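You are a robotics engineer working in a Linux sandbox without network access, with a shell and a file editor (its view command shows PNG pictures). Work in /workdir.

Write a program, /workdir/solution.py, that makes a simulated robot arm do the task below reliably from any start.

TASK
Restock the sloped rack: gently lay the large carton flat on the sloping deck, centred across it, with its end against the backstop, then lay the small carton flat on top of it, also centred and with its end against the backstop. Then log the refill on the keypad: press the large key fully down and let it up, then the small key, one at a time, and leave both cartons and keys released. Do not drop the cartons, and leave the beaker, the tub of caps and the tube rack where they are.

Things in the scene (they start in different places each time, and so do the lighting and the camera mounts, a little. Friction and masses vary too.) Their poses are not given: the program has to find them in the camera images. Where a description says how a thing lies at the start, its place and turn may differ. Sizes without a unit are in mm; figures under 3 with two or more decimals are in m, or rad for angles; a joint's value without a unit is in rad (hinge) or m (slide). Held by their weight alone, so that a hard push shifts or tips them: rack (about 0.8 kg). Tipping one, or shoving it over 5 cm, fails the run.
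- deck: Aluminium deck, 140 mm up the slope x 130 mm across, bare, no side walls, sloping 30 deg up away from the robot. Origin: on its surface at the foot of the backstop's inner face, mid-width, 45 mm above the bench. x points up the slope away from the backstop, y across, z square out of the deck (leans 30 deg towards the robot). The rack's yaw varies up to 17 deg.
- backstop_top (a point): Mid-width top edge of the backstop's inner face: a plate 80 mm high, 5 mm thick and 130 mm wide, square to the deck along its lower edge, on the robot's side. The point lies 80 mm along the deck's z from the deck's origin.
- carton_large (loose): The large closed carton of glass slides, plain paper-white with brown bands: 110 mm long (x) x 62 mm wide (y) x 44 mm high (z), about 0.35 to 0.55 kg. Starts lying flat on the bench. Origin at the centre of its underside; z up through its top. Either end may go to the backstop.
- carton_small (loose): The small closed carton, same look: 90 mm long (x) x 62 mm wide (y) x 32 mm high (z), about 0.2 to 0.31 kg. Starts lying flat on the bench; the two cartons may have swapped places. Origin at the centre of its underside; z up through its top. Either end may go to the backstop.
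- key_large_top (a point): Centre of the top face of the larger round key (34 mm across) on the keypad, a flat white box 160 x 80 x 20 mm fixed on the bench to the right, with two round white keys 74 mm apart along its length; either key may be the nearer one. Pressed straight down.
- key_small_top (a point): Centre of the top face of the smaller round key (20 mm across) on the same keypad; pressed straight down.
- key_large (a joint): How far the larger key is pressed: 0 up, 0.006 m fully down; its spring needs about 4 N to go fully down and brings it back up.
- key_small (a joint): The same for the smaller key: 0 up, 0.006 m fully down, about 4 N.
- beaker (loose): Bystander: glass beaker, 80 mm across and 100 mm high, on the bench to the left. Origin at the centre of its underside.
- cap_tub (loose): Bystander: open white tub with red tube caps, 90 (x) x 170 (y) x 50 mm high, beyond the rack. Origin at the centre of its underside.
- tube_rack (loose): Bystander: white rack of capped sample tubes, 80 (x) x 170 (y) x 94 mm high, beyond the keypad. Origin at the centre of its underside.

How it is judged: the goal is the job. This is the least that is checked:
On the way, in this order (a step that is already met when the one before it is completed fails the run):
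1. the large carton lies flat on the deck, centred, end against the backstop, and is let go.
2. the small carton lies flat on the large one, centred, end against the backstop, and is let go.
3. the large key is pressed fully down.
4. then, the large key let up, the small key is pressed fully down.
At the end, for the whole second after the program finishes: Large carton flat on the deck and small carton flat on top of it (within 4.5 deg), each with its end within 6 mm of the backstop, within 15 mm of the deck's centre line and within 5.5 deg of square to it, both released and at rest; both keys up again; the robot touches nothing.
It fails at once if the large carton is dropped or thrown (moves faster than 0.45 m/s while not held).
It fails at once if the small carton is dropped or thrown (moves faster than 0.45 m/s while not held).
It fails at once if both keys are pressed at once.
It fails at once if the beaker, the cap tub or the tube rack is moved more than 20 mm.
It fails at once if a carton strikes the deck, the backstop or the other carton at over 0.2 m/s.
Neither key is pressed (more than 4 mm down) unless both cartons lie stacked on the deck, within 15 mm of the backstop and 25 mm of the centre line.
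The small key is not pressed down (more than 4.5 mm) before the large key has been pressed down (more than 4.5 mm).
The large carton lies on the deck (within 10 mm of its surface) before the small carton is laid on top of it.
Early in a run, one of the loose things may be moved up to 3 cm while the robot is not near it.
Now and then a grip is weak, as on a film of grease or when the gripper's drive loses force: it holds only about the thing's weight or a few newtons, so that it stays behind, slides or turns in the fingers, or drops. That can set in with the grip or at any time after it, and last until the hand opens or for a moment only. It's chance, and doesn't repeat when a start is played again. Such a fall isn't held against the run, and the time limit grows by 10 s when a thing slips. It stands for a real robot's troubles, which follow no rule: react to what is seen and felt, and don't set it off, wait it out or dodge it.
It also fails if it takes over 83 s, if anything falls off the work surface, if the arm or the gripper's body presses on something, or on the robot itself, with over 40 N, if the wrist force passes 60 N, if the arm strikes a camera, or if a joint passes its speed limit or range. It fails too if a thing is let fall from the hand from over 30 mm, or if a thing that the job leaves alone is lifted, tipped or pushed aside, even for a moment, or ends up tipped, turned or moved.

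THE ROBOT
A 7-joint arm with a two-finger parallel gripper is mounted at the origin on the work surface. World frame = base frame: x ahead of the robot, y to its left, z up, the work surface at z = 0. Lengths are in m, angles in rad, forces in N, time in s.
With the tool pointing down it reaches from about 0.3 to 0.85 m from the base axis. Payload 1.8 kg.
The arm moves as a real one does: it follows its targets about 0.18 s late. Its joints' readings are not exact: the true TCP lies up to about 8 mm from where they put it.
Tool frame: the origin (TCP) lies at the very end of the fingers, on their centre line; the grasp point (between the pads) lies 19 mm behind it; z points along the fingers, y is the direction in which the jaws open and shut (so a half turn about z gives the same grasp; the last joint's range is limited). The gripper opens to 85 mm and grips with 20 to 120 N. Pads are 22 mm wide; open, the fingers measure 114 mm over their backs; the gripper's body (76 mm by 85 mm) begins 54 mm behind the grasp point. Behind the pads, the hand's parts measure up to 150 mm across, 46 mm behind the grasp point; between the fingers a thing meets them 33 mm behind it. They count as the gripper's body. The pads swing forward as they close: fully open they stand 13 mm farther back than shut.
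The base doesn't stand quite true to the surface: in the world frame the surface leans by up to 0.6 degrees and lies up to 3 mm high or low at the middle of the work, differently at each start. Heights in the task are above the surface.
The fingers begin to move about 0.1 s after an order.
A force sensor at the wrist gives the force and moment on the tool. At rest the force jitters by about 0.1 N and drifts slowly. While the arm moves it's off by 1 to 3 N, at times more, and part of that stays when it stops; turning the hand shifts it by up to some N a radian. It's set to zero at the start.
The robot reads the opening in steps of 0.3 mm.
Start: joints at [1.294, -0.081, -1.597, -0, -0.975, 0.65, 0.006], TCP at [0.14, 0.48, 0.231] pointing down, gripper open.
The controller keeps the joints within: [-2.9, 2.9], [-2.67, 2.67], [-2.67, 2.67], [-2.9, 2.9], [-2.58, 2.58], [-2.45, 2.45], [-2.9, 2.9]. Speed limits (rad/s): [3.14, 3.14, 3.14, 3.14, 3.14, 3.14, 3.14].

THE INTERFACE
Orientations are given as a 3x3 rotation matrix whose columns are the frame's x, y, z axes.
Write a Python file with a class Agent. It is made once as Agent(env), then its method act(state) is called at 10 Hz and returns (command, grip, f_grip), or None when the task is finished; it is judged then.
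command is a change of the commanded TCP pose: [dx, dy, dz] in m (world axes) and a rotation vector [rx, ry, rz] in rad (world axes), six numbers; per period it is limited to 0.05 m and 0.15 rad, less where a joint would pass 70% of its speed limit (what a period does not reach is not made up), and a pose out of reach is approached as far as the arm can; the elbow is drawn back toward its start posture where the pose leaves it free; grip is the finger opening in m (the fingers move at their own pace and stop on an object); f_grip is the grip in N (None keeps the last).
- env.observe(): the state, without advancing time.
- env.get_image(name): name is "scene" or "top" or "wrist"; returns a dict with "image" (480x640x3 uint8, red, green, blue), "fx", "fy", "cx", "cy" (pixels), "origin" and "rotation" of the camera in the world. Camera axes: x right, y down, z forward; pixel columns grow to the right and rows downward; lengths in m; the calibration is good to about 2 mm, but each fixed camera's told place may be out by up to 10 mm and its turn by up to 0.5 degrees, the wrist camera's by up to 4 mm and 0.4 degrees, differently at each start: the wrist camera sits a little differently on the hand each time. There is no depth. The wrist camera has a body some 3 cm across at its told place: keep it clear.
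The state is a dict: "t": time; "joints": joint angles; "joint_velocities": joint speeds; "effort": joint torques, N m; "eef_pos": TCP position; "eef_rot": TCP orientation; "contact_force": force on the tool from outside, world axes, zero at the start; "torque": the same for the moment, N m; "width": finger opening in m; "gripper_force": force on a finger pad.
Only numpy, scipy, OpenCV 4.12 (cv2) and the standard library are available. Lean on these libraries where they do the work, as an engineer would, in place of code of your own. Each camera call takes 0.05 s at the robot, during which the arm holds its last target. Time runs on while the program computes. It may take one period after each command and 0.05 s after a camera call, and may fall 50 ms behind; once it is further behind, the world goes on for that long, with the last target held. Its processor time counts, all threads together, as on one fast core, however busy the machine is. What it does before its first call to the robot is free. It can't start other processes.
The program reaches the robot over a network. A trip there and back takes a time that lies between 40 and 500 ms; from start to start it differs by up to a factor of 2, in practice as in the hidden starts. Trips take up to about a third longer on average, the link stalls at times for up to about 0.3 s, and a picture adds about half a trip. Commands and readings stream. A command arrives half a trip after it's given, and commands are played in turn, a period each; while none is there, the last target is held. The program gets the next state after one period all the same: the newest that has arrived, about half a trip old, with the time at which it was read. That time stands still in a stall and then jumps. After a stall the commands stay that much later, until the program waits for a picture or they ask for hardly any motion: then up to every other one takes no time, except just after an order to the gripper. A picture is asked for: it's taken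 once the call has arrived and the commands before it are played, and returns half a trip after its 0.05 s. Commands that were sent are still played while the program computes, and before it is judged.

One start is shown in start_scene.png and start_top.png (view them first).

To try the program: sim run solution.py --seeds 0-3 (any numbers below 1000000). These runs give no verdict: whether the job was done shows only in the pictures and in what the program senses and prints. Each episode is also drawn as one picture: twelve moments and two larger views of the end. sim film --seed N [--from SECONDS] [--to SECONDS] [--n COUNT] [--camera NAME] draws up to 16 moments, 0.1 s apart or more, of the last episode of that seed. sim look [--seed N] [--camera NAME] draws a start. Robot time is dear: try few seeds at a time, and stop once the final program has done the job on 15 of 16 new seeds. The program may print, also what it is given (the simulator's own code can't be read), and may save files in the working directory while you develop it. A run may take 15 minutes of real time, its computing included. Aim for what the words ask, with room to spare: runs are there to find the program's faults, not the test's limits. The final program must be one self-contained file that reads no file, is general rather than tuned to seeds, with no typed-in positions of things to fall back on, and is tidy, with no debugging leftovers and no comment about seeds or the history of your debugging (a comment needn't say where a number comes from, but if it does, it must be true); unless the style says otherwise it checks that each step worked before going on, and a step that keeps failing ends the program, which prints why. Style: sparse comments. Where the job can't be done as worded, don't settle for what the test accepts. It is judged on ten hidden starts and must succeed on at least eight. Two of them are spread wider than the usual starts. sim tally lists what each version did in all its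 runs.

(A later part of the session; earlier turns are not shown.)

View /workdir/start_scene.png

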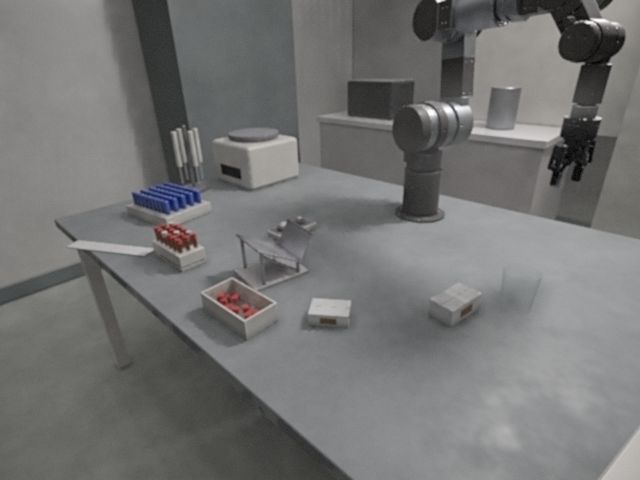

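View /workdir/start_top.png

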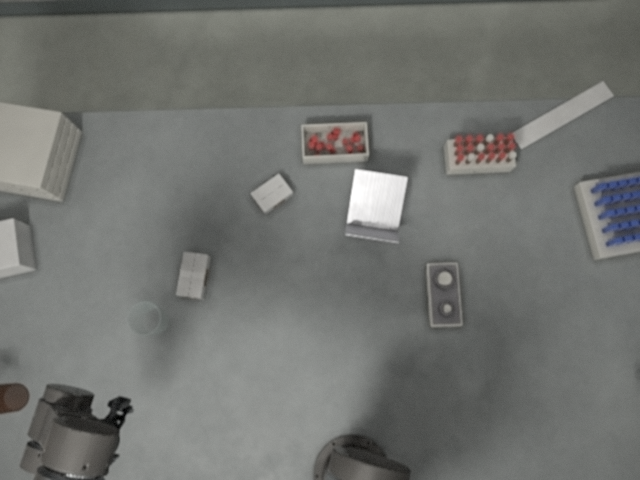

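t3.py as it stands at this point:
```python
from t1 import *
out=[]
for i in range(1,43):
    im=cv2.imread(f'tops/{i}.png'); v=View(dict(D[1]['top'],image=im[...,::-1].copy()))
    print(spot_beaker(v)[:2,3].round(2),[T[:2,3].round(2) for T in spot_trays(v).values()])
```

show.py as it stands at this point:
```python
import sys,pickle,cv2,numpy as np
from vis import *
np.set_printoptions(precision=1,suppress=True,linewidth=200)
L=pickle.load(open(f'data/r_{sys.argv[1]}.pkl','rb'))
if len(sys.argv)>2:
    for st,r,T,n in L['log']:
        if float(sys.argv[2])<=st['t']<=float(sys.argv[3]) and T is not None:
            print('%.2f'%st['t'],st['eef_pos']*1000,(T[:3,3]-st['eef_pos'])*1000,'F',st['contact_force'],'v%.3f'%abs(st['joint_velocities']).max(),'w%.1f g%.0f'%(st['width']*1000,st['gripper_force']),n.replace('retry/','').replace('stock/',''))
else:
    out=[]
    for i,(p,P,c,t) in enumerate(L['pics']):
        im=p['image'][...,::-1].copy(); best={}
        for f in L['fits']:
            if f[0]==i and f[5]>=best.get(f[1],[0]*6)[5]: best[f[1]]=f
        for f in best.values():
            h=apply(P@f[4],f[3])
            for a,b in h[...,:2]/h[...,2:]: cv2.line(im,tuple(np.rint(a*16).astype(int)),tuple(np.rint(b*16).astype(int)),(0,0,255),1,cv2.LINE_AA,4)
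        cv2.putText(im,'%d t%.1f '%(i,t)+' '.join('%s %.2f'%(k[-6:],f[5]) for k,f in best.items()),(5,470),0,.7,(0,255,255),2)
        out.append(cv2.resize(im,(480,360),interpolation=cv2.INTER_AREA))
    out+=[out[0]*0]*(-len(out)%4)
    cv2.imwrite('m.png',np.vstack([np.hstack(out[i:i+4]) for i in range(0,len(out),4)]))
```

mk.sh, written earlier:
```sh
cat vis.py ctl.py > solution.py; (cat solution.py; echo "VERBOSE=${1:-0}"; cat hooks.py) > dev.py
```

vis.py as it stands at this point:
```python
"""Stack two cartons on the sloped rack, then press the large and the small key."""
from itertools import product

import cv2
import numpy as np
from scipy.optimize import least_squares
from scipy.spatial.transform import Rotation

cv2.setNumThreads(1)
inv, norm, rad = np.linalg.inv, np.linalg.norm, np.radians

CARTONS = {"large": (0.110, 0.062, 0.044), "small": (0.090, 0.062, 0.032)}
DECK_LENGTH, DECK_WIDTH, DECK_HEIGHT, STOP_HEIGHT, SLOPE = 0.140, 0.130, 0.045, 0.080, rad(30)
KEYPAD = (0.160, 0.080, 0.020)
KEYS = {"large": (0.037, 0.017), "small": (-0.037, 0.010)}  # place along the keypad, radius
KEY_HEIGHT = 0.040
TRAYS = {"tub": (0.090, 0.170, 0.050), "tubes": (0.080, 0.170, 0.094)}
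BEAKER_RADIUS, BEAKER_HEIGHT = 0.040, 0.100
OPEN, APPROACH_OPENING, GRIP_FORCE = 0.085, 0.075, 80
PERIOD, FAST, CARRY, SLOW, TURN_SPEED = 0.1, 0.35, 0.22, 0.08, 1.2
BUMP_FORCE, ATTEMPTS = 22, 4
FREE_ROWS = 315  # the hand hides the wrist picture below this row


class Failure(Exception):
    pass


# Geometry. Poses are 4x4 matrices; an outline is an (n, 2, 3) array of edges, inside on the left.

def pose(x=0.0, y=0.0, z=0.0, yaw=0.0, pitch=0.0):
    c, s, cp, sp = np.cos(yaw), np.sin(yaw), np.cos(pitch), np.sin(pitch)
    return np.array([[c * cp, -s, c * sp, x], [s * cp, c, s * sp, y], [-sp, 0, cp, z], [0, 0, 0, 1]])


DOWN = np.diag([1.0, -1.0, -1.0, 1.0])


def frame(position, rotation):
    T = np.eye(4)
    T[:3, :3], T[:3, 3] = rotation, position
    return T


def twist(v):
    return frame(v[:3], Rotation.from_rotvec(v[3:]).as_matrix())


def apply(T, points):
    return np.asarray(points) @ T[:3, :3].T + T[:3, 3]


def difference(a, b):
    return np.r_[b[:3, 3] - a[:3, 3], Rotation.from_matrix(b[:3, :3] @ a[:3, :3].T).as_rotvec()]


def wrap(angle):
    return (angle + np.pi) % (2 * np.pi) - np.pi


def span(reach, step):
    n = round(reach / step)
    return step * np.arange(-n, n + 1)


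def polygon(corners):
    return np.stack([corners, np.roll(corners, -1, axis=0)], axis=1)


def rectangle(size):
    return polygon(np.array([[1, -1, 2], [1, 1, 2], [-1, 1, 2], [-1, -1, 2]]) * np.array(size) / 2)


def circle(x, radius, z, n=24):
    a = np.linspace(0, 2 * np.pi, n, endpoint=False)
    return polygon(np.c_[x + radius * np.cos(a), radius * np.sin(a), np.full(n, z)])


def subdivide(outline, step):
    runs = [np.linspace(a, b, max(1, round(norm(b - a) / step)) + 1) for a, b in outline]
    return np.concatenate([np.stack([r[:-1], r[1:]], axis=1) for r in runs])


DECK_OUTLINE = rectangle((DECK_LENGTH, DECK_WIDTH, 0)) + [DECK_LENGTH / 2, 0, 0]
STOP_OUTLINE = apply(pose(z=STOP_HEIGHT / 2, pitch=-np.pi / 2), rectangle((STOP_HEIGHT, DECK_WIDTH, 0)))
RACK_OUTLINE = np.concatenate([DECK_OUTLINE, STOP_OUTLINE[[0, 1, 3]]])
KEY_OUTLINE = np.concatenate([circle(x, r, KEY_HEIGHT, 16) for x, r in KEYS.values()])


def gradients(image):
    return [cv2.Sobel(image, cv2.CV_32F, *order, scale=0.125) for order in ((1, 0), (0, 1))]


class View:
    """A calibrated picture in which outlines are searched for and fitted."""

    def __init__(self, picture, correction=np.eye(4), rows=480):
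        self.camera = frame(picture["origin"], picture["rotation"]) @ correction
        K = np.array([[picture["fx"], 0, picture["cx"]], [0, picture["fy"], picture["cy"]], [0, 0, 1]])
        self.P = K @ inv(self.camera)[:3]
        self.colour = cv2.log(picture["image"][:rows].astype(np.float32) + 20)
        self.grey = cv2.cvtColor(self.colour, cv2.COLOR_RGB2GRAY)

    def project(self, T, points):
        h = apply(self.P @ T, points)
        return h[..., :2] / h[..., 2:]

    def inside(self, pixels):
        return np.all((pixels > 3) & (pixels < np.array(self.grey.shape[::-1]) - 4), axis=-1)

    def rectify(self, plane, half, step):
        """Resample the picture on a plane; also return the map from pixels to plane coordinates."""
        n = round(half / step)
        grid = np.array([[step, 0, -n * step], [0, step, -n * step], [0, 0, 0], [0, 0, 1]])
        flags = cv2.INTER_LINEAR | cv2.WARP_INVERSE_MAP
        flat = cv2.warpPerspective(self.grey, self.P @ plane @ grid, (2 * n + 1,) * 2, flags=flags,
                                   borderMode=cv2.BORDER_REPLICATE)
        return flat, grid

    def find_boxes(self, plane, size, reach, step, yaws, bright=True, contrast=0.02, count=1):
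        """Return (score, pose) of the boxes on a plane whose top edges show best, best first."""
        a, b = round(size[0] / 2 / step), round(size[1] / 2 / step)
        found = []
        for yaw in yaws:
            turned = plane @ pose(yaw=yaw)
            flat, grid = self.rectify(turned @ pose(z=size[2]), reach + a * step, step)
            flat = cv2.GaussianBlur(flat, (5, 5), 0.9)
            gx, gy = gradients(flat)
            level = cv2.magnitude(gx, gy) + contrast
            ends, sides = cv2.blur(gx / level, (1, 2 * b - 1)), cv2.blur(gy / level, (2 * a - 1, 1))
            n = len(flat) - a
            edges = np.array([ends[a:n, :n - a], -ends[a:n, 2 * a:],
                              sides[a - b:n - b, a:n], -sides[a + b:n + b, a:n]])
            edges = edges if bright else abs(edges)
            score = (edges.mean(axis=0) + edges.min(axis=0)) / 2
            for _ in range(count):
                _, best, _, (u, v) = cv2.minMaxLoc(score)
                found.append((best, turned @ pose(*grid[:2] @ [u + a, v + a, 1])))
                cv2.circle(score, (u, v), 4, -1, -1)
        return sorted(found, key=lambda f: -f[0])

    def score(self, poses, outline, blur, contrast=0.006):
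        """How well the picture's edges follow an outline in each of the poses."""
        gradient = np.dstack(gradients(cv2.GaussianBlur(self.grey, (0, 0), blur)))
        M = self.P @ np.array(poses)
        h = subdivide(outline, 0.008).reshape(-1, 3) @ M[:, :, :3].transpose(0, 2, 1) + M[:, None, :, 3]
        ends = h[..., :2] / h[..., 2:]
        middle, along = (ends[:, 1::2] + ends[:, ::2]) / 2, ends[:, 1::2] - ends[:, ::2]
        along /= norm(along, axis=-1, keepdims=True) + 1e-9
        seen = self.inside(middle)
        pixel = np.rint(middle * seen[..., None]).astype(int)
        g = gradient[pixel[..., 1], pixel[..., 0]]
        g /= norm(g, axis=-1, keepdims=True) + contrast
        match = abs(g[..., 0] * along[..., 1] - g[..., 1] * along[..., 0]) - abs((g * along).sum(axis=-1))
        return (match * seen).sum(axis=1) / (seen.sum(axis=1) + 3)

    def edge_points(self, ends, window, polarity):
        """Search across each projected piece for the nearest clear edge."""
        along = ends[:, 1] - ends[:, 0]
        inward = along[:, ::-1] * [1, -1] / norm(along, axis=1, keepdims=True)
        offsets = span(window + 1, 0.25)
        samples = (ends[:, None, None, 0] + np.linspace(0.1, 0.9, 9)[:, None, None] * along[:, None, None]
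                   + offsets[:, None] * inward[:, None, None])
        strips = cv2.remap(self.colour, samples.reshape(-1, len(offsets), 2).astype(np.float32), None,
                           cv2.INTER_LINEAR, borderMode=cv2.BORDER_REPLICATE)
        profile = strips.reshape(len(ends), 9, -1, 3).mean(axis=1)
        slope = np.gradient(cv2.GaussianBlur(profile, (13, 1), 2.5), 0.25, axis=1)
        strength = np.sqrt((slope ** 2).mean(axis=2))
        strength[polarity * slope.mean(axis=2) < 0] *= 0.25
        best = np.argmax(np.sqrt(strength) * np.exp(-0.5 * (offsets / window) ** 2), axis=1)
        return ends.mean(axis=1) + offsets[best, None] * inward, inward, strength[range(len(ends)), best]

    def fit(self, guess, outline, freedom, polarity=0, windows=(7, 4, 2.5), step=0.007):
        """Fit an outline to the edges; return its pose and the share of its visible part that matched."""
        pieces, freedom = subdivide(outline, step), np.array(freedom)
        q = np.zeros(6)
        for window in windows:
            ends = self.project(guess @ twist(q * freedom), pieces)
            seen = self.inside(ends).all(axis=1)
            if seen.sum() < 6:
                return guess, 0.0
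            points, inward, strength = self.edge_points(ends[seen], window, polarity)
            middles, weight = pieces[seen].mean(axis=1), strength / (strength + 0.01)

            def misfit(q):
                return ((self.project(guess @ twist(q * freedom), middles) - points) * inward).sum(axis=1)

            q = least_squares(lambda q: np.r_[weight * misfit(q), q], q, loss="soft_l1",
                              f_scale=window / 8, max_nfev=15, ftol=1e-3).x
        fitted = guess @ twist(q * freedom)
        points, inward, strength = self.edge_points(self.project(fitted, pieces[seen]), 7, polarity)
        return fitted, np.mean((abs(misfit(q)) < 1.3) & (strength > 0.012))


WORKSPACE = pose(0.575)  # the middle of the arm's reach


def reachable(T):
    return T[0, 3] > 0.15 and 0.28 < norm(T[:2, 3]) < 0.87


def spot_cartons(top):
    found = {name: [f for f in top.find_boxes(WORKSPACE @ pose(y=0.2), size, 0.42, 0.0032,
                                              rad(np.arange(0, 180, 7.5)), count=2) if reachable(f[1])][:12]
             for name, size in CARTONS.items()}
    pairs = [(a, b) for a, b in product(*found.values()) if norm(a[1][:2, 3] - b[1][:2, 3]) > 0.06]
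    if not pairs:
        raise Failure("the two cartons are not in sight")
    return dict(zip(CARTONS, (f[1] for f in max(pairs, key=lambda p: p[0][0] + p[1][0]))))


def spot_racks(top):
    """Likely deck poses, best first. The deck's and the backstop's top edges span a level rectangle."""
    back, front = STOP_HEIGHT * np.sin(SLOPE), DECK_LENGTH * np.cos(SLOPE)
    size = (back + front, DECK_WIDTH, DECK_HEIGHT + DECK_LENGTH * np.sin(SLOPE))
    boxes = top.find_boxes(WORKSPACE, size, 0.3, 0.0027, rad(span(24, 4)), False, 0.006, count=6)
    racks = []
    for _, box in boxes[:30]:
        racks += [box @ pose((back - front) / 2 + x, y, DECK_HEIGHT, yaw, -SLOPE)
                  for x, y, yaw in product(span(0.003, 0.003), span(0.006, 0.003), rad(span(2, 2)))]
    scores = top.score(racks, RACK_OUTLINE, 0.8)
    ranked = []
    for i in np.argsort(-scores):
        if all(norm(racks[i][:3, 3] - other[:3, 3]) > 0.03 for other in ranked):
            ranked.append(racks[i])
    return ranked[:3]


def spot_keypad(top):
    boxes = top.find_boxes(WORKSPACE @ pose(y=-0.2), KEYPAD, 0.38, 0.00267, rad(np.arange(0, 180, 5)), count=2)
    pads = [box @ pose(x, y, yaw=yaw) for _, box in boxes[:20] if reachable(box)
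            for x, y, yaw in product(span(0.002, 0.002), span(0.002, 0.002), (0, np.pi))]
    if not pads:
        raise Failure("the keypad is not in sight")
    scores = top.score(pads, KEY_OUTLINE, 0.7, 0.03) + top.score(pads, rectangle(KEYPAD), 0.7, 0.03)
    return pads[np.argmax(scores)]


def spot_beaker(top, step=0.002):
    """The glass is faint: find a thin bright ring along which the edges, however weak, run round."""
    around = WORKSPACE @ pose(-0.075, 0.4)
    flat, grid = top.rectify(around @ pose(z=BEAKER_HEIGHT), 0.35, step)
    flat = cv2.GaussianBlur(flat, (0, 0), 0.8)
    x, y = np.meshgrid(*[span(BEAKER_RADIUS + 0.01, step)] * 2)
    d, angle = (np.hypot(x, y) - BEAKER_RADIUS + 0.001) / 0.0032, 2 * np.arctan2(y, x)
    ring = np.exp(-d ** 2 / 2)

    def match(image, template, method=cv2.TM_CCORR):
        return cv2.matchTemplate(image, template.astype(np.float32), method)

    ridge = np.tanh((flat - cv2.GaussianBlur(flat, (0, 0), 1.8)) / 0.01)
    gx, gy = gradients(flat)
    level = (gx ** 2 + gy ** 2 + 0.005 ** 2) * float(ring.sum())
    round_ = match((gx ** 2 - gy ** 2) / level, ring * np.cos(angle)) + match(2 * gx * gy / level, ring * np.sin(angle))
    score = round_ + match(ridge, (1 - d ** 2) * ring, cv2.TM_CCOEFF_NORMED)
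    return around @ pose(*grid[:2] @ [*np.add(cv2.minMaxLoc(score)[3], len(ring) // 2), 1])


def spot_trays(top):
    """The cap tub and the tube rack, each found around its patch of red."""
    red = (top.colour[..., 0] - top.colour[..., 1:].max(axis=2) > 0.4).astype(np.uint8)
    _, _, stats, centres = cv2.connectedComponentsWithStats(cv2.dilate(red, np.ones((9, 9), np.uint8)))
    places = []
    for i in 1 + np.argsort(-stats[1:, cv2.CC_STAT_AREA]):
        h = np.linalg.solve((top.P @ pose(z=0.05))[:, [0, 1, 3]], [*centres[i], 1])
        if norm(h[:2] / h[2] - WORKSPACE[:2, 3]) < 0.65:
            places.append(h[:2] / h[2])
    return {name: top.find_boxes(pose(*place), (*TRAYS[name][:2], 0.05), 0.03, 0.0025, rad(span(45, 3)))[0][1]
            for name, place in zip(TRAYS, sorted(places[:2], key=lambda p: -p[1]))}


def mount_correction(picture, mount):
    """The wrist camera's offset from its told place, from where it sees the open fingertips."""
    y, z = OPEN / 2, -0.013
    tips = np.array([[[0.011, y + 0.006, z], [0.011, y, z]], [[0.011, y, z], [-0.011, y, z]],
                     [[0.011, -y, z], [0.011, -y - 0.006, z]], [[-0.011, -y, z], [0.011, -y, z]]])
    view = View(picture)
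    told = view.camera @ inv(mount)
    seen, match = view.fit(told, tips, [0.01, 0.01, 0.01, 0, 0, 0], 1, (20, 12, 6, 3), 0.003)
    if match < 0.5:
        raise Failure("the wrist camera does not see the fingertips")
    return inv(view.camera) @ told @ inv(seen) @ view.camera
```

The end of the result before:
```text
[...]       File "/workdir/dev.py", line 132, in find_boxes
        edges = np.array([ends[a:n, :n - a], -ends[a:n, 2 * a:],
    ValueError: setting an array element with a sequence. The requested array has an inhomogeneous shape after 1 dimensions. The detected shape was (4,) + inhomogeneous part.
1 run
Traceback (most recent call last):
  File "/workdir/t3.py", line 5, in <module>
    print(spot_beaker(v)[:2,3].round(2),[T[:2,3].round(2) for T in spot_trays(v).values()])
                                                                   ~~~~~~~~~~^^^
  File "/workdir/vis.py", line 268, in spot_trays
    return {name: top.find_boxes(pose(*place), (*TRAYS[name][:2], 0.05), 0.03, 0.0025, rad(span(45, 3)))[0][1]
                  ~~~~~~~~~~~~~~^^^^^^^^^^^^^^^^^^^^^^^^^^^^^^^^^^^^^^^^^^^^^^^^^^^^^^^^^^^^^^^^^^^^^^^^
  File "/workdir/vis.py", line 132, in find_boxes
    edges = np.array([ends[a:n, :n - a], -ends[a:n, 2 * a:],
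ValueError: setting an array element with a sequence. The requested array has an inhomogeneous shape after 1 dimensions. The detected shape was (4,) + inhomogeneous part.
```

```bash
cd /workdir; python3 - <<'E'
s=open('vis.py').read()
s=s.replace('{"tub": (0.090, 0.170, 0.050), "tubes": (0.080, 0.170, 0.094)}','{"tub": (0.170, 0.090, 0.050), "tubes": (0.170, 0.080, 0.094)}').replace("0.0025, rad(span(45, 3))","0.0025, rad(90 + span(45, 3))")
open('vis.py','w').write(s)
E
sh mk.sh 1; python3 t3.py | paste - - && sim run dev.py --seeds 1
```

```text
[0.4  0.55] [array([0.81, 0.07]), array([ 0.7 , -0.33])]	[0.37 0.46] [array([0.8, 0.1]), array([ 0.7 , -0.26])]
[0.43 0.53] [array([0.85, 0.06]), array([ 0.68, -0.36])]	[0.42 0.51] [array([0.77, 0.07]), array([ 0.72, -0.27])]
[0.32 0.49] [array([0.8 , 0.11]), array([ 0.83, -0.39])]	[0.38 0.52] [array([ 0.74, -0.3 ]), array([ 0.75, -0.35])]
[0.36 0.46] [array([0.77, 0.03]), array([ 0.67, -0.33])]	[0.29 0.49] [array([0.76, 0.05]), array([ 0.76, -0.31])]
[0.4  0.54] [array([0.81, 0.06]), array([ 0.76, -0.34])]	[0.43 0.52] [array([0.82, 0.09]), array([ 0.84, -0.38])]
[0.36 0.47] [array([0.8 , 0.03]), array([ 0.74, -0.35])]	[0.34 0.51] [array([0.83, 0.05]), array([ 0.79, -0.01])]
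[0.36 0.53] [array([0.88, 0.02]), array([ 0.72, -0.31])]	[0.42 0.58] [array([0.92, 0.11])]
[0.46 0.54] [array([0.8 , 0.01]), array([ 0.81, -0.  ])]	[0.36 0.47] [array([0.8 , 0.01]), array([ 0.63, -0.27])]
[0.4  0.53] [array([0.81, 0.03]), array([ 0.72, -0.26])]	[0.4  0.54] [array([0.81, 0.04]), array([ 0.74, -0.34])]
[0.37 0.57] [array([0.75, 0.06]), array([0.72, 0.02])]	[0.34 0.53] [array([0.81, 0.03]), array([ 0.76, -0.04])]
[0.26 0.49] [array([ 0.77, -0.31])]	[0.37 0.51] [array([0.8 , 0.03]), array([ 0.7 , -0.33])]
[0.44 0.56] [array([0.83, 0.05]), array([0.84, 0.  ])]	[0.36 0.5 ] [array([ 0.77, -0.03]), array([ 0.75, -0.3 ])]
[0.4 0.5] [array([ 0.79, -0.02]), array([ 0.79, -0.09])]	[0.39 0.53] [array([0.85, 0.03]), array([ 0.74, -0.33])]
[0.4  0.52] [array([0.81, 0.05]), array([ 0.74, -0.29])]	[0.42 0.51] [array([0.81, 0.01]), array([ 0.8 , -0.03])]
[0.41 0.52] [array([0.83, 0.02]), array([ 0.7 , -0.34])]	[0.39 0.52] [array([0.84, 0.11]), array([ 0.69, -0.31])]
[0.34 0.55] [array([0.86, 0.05]), array([ 0.73, -0.24])]	[0.41 0.52] [array([0.88, 0.01]), array([ 0.76, -0.25])]
[0.36 0.54] [array([ 0.81, -0.03]), array([ 0.77, -0.28])]	[0.35 0.48] [array([0.74, 0.08]), array([0.71, 0.05])]
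[0.35 0.57] [array([0.84, 0.08]), array([0.84, 0.03])]	[0.33 0.54] [array([0.78, 0.11])]
[0.39 0.51] [array([0.81, 0.03]), array([ 0.73, -0.34])]	[0.37 0.5 ] [array([0.86, 0.04]), array([ 0.87, -0.03])]
[0.36 0.53] [array([0.82, 0.07])]	[0.4  0.51] [array([ 0.81, -0.01]), array([ 0.7 , -0.31])]
[0.34 0.57] []	[0.39 0.54] [array([0.8 , 0.08]), array([0.78, 0.01])]
seed 1: stopped at 19.72 s: joint 7 passed its speed limit (19.72 s, 0.41 s of it while the program computed)
  peaks (forces smoothed over 0.04 s; joint_speed as a share of its limit): {'wrist_N': 9.95, 'joint_speed': 1.87}
  printed:
    corr [ 3.1 -3.   0.5] top [  9.2 -17.8  -7.1]
    10.4  held [ 2.1  0.1 -2.2 -0.  -0.  -0.4] F [-2.3  3.   4.5] 88 0.0609
    log 8898
    11.4  held [ 0.1  0.  -0.2 -0.  -0.1 -0. ] F [-2.9  2.7 -4.5] 87 0.0609
    15.1  held [-0.   0.   0.1 -0.   0.   0.2] F [-2.7 -0.6 -5.5] 87 0.0609
    16.6  held [ 0.3  0.4  1.5 -0.   0.   0. ] F [-2.8 -0.1 -5.7] 87 0.0609
    17.6  held [ 0.2  0.6  2.  -0.   0.2  0. ] F [-2.6 -0.2 -5.5] 87 0.0609
    18.6  touch 2.7;
seed 1 drawn, picture: /workdir/pics/film_7_1.png
1 run
```

```bash
cd /workdir; python3 show.py 8898 0 20; python3 show.py 8898
```

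View /workdir/pics/film_7_1.png

View /workdir/m.png

```text
0.44 [137.  473.8 221.7] [ 1.1 -1.5 -0.2] F [-0.2  0.1 -0.6] v0.004 w85.5 g0 survey/survey/move/step
0.66 [137.1 474.  221.9] [ 5.7 -8.  -1.1] F [ 0.3  0.1 -0.5] v0.010 w84.9 g0 survey/survey/move/step
0.76 [137.1 474.2 222.2] [ 15.8 -22.2  -2.9] F [-0.3  0.5 -0.6] v0.019 w84.9 g0 survey/survey/move/step
0.86 [139.  474.6 224.7] [ 29.7 -44.1  -7.9] F [-1.   0.5 -0.8] v0.164 w84.9 g0 survey/survey/move/step
0.96 [145.5 471.6 228.6] [ 42.5 -67.5 -14.7] F [-0.   1.4 -0.1] v0.330 w84.9 g0 survey/survey/move/step
1.06 [155.6 457.5 227.9] [ 52.7 -81.2 -17.1] F [-1.3  0.1  0.2] v0.509 w84.9 g0 survey/survey/move/step
1.16 [170.7 437.8 226.4] [ 58.1 -89.4 -18.6] F [-1.4 -0.1 -1.3] v0.665 w84.9 g0 survey/survey/move/step
1.26 [189.2 413.3 224.6] [ 59.9 -92.8 -19.9] F [-0.3  1.  -0.5] v0.736 w84.9 g0 survey/survey/move/step
1.36 [209.8 386.2 222.3] [ 59.7 -93.6 -20.7] F [0.  0.1 0.2] v0.733 w84.9 g0 survey/survey/move/step
1.46 [230.3 358.5 219.6] [ 59.5 -93.7 -21.1] F [ 0.   1.  -1.1] v0.799 w84.9 g0 survey/survey/move/step
1.56 [250.5 330.8 216.6] [ 59.7 -93.9 -21.2] F [-0.9 -0.  -0.2] v0.874 w84.9 g0 survey/survey/move/step
1.66 [270.7 303.1 213.5] [ 59.8 -94.  -21.2] F [-1.1  0.8 -1.3] v0.950 w84.9 g0 survey/survey/move/step
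1.76 [290.9 275.3 210.3] [ 60.  -94.1 -21.1] F [-1.8 -0.7 -0.5] v1.010 w84.9 g0 survey/survey/move/step
1.86 [311.1 247.6 207.1] [ 60.2 -94.2 -21. ] F [-1.2  0.2  1.7] v1.067 w84.9 g0 survey/survey/move/step
1.96 [331.3 219.8 203.9] [ 60.4 -94.3 -20.8] F [-0.9 -0.2 -0.7] v1.102 w84.9 g0 survey/survey/move/step
2.06 [349.6 191.4 200. ] [ 62.5 -93.8 -20. ] F [-2.2 -0.4 -0.7] v1.109 w84.9 g0 survey/survey/move/step
2.16 [368.7 163.7 196.2] [ 63.7 -93.9 -19.3] F [-0.9  0.3 -1.5] v1.090 w84.9 g0 survey/survey/move/step
2.26 [389.1 136.3 193.9] [ 63.7 -94.4 -20.1] F [-0.6  0.3 -1.2] v1.044 w84.9 g0 survey/survey/move/step
2.36 [410.2 109.  192.5] [ 63.  -95.  -21.8] F [-1.7 -0.4  0. ] v0.982 w84.9 g0 survey/survey/move/step
2.46 [430.   81.5 189.2] [ 63.5 -95.4 -21.6] F [-2.2 -0.7 -1.1] v0.903 w84.9 g0 survey/survey/move/step
2.56 [449.7  54.  184.6] [ 63.1 -94.2 -19.9] F [-1.7  0.5 -1.4] v0.810 w84.9 g0 survey/survey/move/step
2.66 [466.9  27.1 177.4] [ 61.7 -88.8 -15.1] F [-2.4 -0.3 -0.5] v0.722 w84.9 g0 survey/survey/move/step
2.76 [487.1  -0.1 174.3] [ 51.6 -75.6 -13.6] F [-2.8 -0.8  0.7] v0.612 w84.9 g0 survey/survey/move/step
2.86 [505.5 -25.6 171.4] [ 37.8 -56.4 -11.3] F [-1.6 -0.3 -1.8] v0.481 w84.9 g0 survey/survey/move/step
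2.96 [520.3 -46.8 168.4] [ 24.2 -36.7  -8.6] F [-3.4 -1.3 -0.9] v0.363 w84.9 g0 survey/survey/move/step
3.06 [530.7 -61.6 166.5] [ 13.8 -21.9  -6.6] F [-2.8 -1.3 -1.7] v0.250 w84.9 g0 survey/survey/move/settle/wait
3.16 [538.8 -70.2 167.3] [  5.7 -13.2  -7.4] F [-1.8 -1.1 -1.3] v0.132 w84.9 g0 survey/survey/move/settle/wait
3.26 [543.2 -74.2 168.5] [ 1.3 -9.3 -8.6] F [-2.1 -0.3 -1.3] v0.060 w84.9 g0 survey/survey/move/settle/wait
3.36 [545.  -75.5 169. ] [-0.5 -8.  -9.2] F [-3.3 -0.1 -1.3] v0.028 w84.9 g0 survey/survey/move/settle/wait
3.46 [546.  -76.1 169.4] [-0.2 -0.9 -1.2] F [-2.9 -0.3 -0.8] v0.015 w84.9 g0 survey/survey/move/move/step
3.56 [546.4 -76.5 169.4] [-1.2 -3.3 -4.8] F [-2.6 -0.1 -1.2] v0.010 w84.9 g0 survey/survey/move/move/step
3.66 [546.6 -77.  169.2] [-2.  -5.6 -8.2] F [-2.8 -0.1 -1.4] v0.028 w84.9 g0 survey/survey/move/move/step
3.76 [546.9 -78.  168. ] [-2.4 -5.5 -8.1] F [-2.5  0.2 -1.7] v0.072 w84.9 g0 survey/survey/move/move/step
3.86 [547.1 -79.8 165.4] [-2.6 -3.7 -5.5] F [-2.9  0.2 -1.3] v0.094 w84.9 g0 survey/survey/move/settle/wait
3.96 [546.7 -82.2 162.4] [-2.2 -1.3 -2.5] F [-3.1 -0.1 -1.5] v0.068 w84.9 g0 survey/survey/move/settle/wait
4.06 [546.4 -83.8 160.8] [-1.9  0.3 -1. ] F [-2.6  0.  -1.2] v0.022 w84.9 g0 survey/survey/move/settle/wait
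4.16 [546.1 -84.2 160.4] [-1.2  1.8 -0.6] F [-2.8 -0.  -1.2] v0.010 w84.9 g0 find_carton/find_on_bench/travel/move/step
4.53 [545.9 -84.7 160.3] [ 1.   6.6 -0.6] F [-2.9  0.  -1.5] v0.006 w84.9 g0 find_carton/find_on_bench/travel/move/step
4.63 [545.6 -85.5 160. ] [ 5.6 16.9 -0.6] F [-2.4  0.1 -1.1] v0.144 w84.9 g0 find_carton/find_on_bench/travel/move/step
4.73 [544.9 -84.9 159.2] [12.8 30.9 -0.3] F [-2.9 -0.3 -0.8] v0.491 w84.9 g0 find_carton/find_on_bench/travel/move/step
4.83 [546.2 -80.6 158.3] [19.6 44.5  0.1] F [-2.9 -0.7 -0.6] v1.081 w84.9 g0 find_carton/find_on_bench/travel/move/step
4.93 [548.9 -71.7 157.1] [25.4 54.6  0.8] F [-3.7 -0.8 -1.2] v1.683 w84.9 g0 find_carton/find_on_bench/travel/move/step
5.03 [554.5 -59.3 156.6] [28.3 61.1  0.7] F [-3.8 -0.7 -0.4] v1.996 w84.9 g0 find_carton/find_on_bench/travel/move/step
5.13 [562.1 -44.5 156.6] [29.2 65.3  0.1] F [-2.5 -0.1 -0.5] v2.116 w84.9 g0 find_carton/find_on_bench/travel/move/step
5.23 [569.5 -27.4 155.9] [30.3 67.2  0.2] F [-3.2  1.5 -1.3] v2.092 w84.9 g0 find_carton/find_on_bench/travel/move/step
5.33 [578.3  -8.9 155.6] [30.  67.7 -0. ] F [-4.2  0.  -0.9] v1.919 w84.9 g0 find_carton/find_on_bench/travel/move/step
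5.43 [587.4  10.  155.1] [29.5 67.7 -0.1] F [-3.4  0.4 -1.6] v1.707 w84.9 g0 find_carton/find_on_bench/travel/move/step
5.53 [596.3  29.  154.4] [29.1 67.7  0. ] F [-2.9  1.1 -0.2] v1.515 w84.9 g0 find_carton/find_on_bench/travel/move/step
5.63 [605.2  47.9 153.6] [28.7 67.7  0.3] F [-3.   2.1 -0.3] v1.364 w84.9 g0 find_carton/find_on_bench/travel/move/step
5.73 [614.3  65.  152.9] [28.1 69.6  0.4] F [-4.   2.2 -0.3] v1.252 w84.9 g0 find_carton/find_on_bench/travel/move/step
5.83 [623.2  83.5 152. ] [27.3 69.   0.8] F [-3.3  1.9 -0.3] v1.179 w84.9 g0 find_carton/find_on_bench/travel/move/step
5.93 [631.7 102.5 150.7] [25.4 64.7  1.6] F [-3.5  2.  -0.7] v1.130 w84.9 g0 find_carton/find_on_bench/travel/move/step
6.03 [640.1 121.  149.5] [21.2 55.6  2.6] F [-3.5  1.4  0.8] v1.060 w84.9 g0 find_carton/find_on_bench/travel/move/step
6.13 [647.9 138.2 148.2] [15.3 42.8  3.7] F [-2.9  3.2 -0.6] v0.917 w84.9 g0 find_carton/find_on_bench/travel/move/step
6.23 [654.3 152.2 147.1] [ 9.5 29.8  4.8] F [-3.5  3.7 -0.3] v0.699 w84.9 g0 find_carton/find_on_bench/travel/move/step
6.33 [658.6 162.  146.5] [ 5.2 20.   5.4] F [-3.6  3.  -0.9] v0.436 w84.9 g0 find_carton/find_on_bench/travel/move/settle/wait
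6.43 [660.9 167.5 146.3] [ 2.8 14.5  5.5] F [-2.7  3.5 -0.2] v0.227 w84.9 g0 find_carton/find_on_bench/travel/move/settle/wait
6.53 [661.4 170.9 147.4] [ 2.3 11.1  4.4] F [-3.1  2.8 -0.6] v0.098 w84.9 g0 find_carton/find_on_bench/travel/move/settle/wait
6.63 [662.3 173.4 149.6] [1.4 8.6 2.2] F [-2.7  2.8  0.2] v0.039 w84.9 g0 find_carton/find_on_bench/travel/move/settle/wait
6.73 [661.8 174.5 149.6] [0.2 0.9 0.3] F [-3.5  2.4 -0. ] v0.016 w84.9 g0 find_carton/find_on_bench/travel/move/move/step
6.83 [661.7 175.2 149.8] [1.1 3.1 1. ] F [-3.2  2.8 -0.4] v0.009 w84.9 g0 find_carton/find_on_bench/travel/move/move/step
6.93 [661.6 175.8 150.2] [1.9 5.3 1.4] F [-3.4  2.9 -0.5] v0.028 w84.9 g0 find_carton/find_on_bench/travel/move/move/step
7.03 [662.2 177.2 152.6] [ 1.6  4.8 -0.7] F [-3.2  2.4 -0.6] v0.079 w84.9 g0 find_carton/find_on_bench/travel/move/move/step
7.13 [664.2 180.  155.4] [-0.5  2.  -3.5] F [-3.6  2.9  0.7] v0.100 w84.9 g0 find_carton/find_on_bench/travel/move/settle/wait
7.23 [664.1 182.  154.7] [-0.4  0.  -2.8] F [-3.4  2.4 -0.5] v0.063 w84.9 g0 find_carton/find_on_bench/travel/move/settle/wait
7.33 [663.7 182.9 153.8] [-0.  -0.9 -1.9] F [-3.6  2.6 -0.2] v0.027 w84.9 g0 find_carton/find_on_bench/travel/move/settle/wait
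7.43 [663.9 183.3 153.9] [-0.1 -2.1 -2.6] F [-3.4  2.6  0.2] v0.010 w84.9 g0 pick/move/step
7.65 [664.2 183.5 154.1] [-0.2 -6.1 -5.5] F [-3.5  2.5 -0.1] v0.003 w84.9 g0 pick/move/step
7.75 [664.1 183.5 154. ] [  0.3 -14.2 -11.3] F [-3.5  2.4  0.1] v0.003 w78.3 g0 pick/move/step
7.85 [664.1 183.5 154. ] [  1.  -26.6 -20.6] F [-3.6  2.7 -0. ] v0.004 w75.0 g0 pick/move/step
7.95 [665.7 182.1 153.5] [  0.2 -39.1 -31.9] F [-2.7  3.5  1.2] v0.098 w75.0 g0 pick/move/step
8.05 [666.4 173.2 146.3] [  0.2 -41.9 -39. ] F [-3.9  4.  -0.2] v0.188 w75.0 g0 pick/move/step
8.15 [665.3 160.3 135.3] [  1.7 -36.1 -44.5] F [-3.1  2.5 -0.1] v0.207 w75.0 g0 pick/move/step
8.25 [666.8 146.7 125. ] [  0.3 -25.6 -51.7] F [-4.3  2.8  0.1] v0.190 w75.0 g0 pick/move/step
8.35 [668.2 135.4 111.9] [ -1.  -15.  -53.8] F [-3.8  2.4  0.2] v0.196 w75.0 g0 pick/move/step
8.45 [667.7 127.8  94.8] [ -0.5  -7.4 -46.8] F [-2.6  2.5 -0.5] v0.195 w75.0 g0 pick/move/step
8.55 [667.1 124.   77.4] [  0.1  -3.6 -34. ] F [-3.6  3.  -0.2] v0.177 w75.0 g0 pick/move/step
8.65 [666.6 122.7  62.6] [  0.6  -2.3 -20.2] F [-3.6  2.7 -0.8] v0.134 w75.0 g0 pick/move/step
8.75 [666.5 122.4  52.5] [  0.7  -1.9 -12. ] F [-3.   2.8 -0.7] v0.084 w75.0 g0 pick/move/step
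8.85 [667.  122.4  47.6] [  0.2  -1.9 -12.4] F [-3.3  2.6 -0.3] v0.045 w75.0 g0 pick/move/step
8.95 [668.  122.4  45.9] [ -0.8  -2.  -17.8] F [-3.5  2.8 -0.2] v0.029 w75.0 g0 pick/move/step
9.05 [668.7 122.4  43.5] [ -1.6  -2.  -22.6] F [-2.8  2.8  0. ] v0.045 w75.0 g0 pick/move/step
9.15 [668.5 122.3  38.2] [ -1.3  -1.9 -24.4] F [-3.   2.6  0.7] v0.070 w75.0 g0 pick/move/step
9.25 [667.6 122.   30.8] [ -0.4  -1.6 -24.2] F [-2.9  3.1  0. ] v0.085 w75.0 g0 pick/move/step
9.35 [667.3 121.9  23.5] [ -0.2  -1.5 -24. ] F [-3.5  2.5 -0. ] v0.086 w75.0 g0 pick/move/step
9.45 [667.4 121.9  16.5] [ -0.2  -1.5 -22.3] F [-3.4  2.8 -0.1] v0.086 w75.0 g0 pick/move/step
9.55 [667.5 121.9   9.5] [ -0.3  -1.5 -17.1] F [-3.   3.3  0.1] v0.090 w75.0 g0 pick/move/step
9.65 [667.3 121.8   2.7] [ -0.1  -1.4 -10.3] F [-3.   2.4 -0. ] v0.081 w75.0 g0 pick/move/settle/wait
9.75 [666.9 121.8  -2.5] [ 0.3 -1.3 -5.1] F [-3.5  2.9  0.2] v0.049 w75.0 g0 pick/move/settle/wait
9.85 [667.  121.8  -4.7] [ 0.1 -1.4 -3. ] F [-3.8  2.7 -0.1] v0.017 w75.0 g0 pick/move/settle/wait
9.95 [667.7 121.9  -4.9] [-0.5 -1.5 -2.7] F [-3.8  2.7 -0.3] v0.006 w75.0 g0 pick/set_fingers/wait
10.05 [667.7 122.   -5.1] [-0.5 -1.5 -2.5] F [-3.6  2.8 -0.1] v0.009 w75.0 g0 pick/set_fingers/wait
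10.15 [667.8 121.9  -5.3] [-0.7 -1.5 -2.4] F [-3.5  2.6 -0.2] v0.005 w68.1 g0 pick/set_fingers/wait
10.25 [669.8 122.2  -4.4] [-2.6 -1.8 -3.2] F [ 0.1  3.1 -3. ] v0.101 w60.9 g87 pick/set_fingers/wait
10.35 [669.3 122.2  -4.6] [-2.2 -1.8 -3. ] F [-2.7  2.5  5.8] v0.014 w60.9 g88 pick/set_fingers/wait
10.45 [669.3 122.2  -4.6] [-2.2 -1.8 -1.5] F [-2.3  3.   4.5] v0.005 w60.9 g88 pick/move/step
10.67 [669.3 122.2  -4.7] [-2.2 -1.8  3. ] F [-2.6  3.   6.8] v0.005 w60.9 g88 pick/move/step
10.77 [669.3 122.2  -4.7] [-2.1 -1.8  7.5] F [-2.4  2.7  6.6] v0.001 w60.9 g88 pick/move/step
10.87 [669.3 122.2  -4.7] [-2.1 -1.8  9. ] F [-2.4  3.   6.4] v0.011 w60.9 g88 pick/move/step
```

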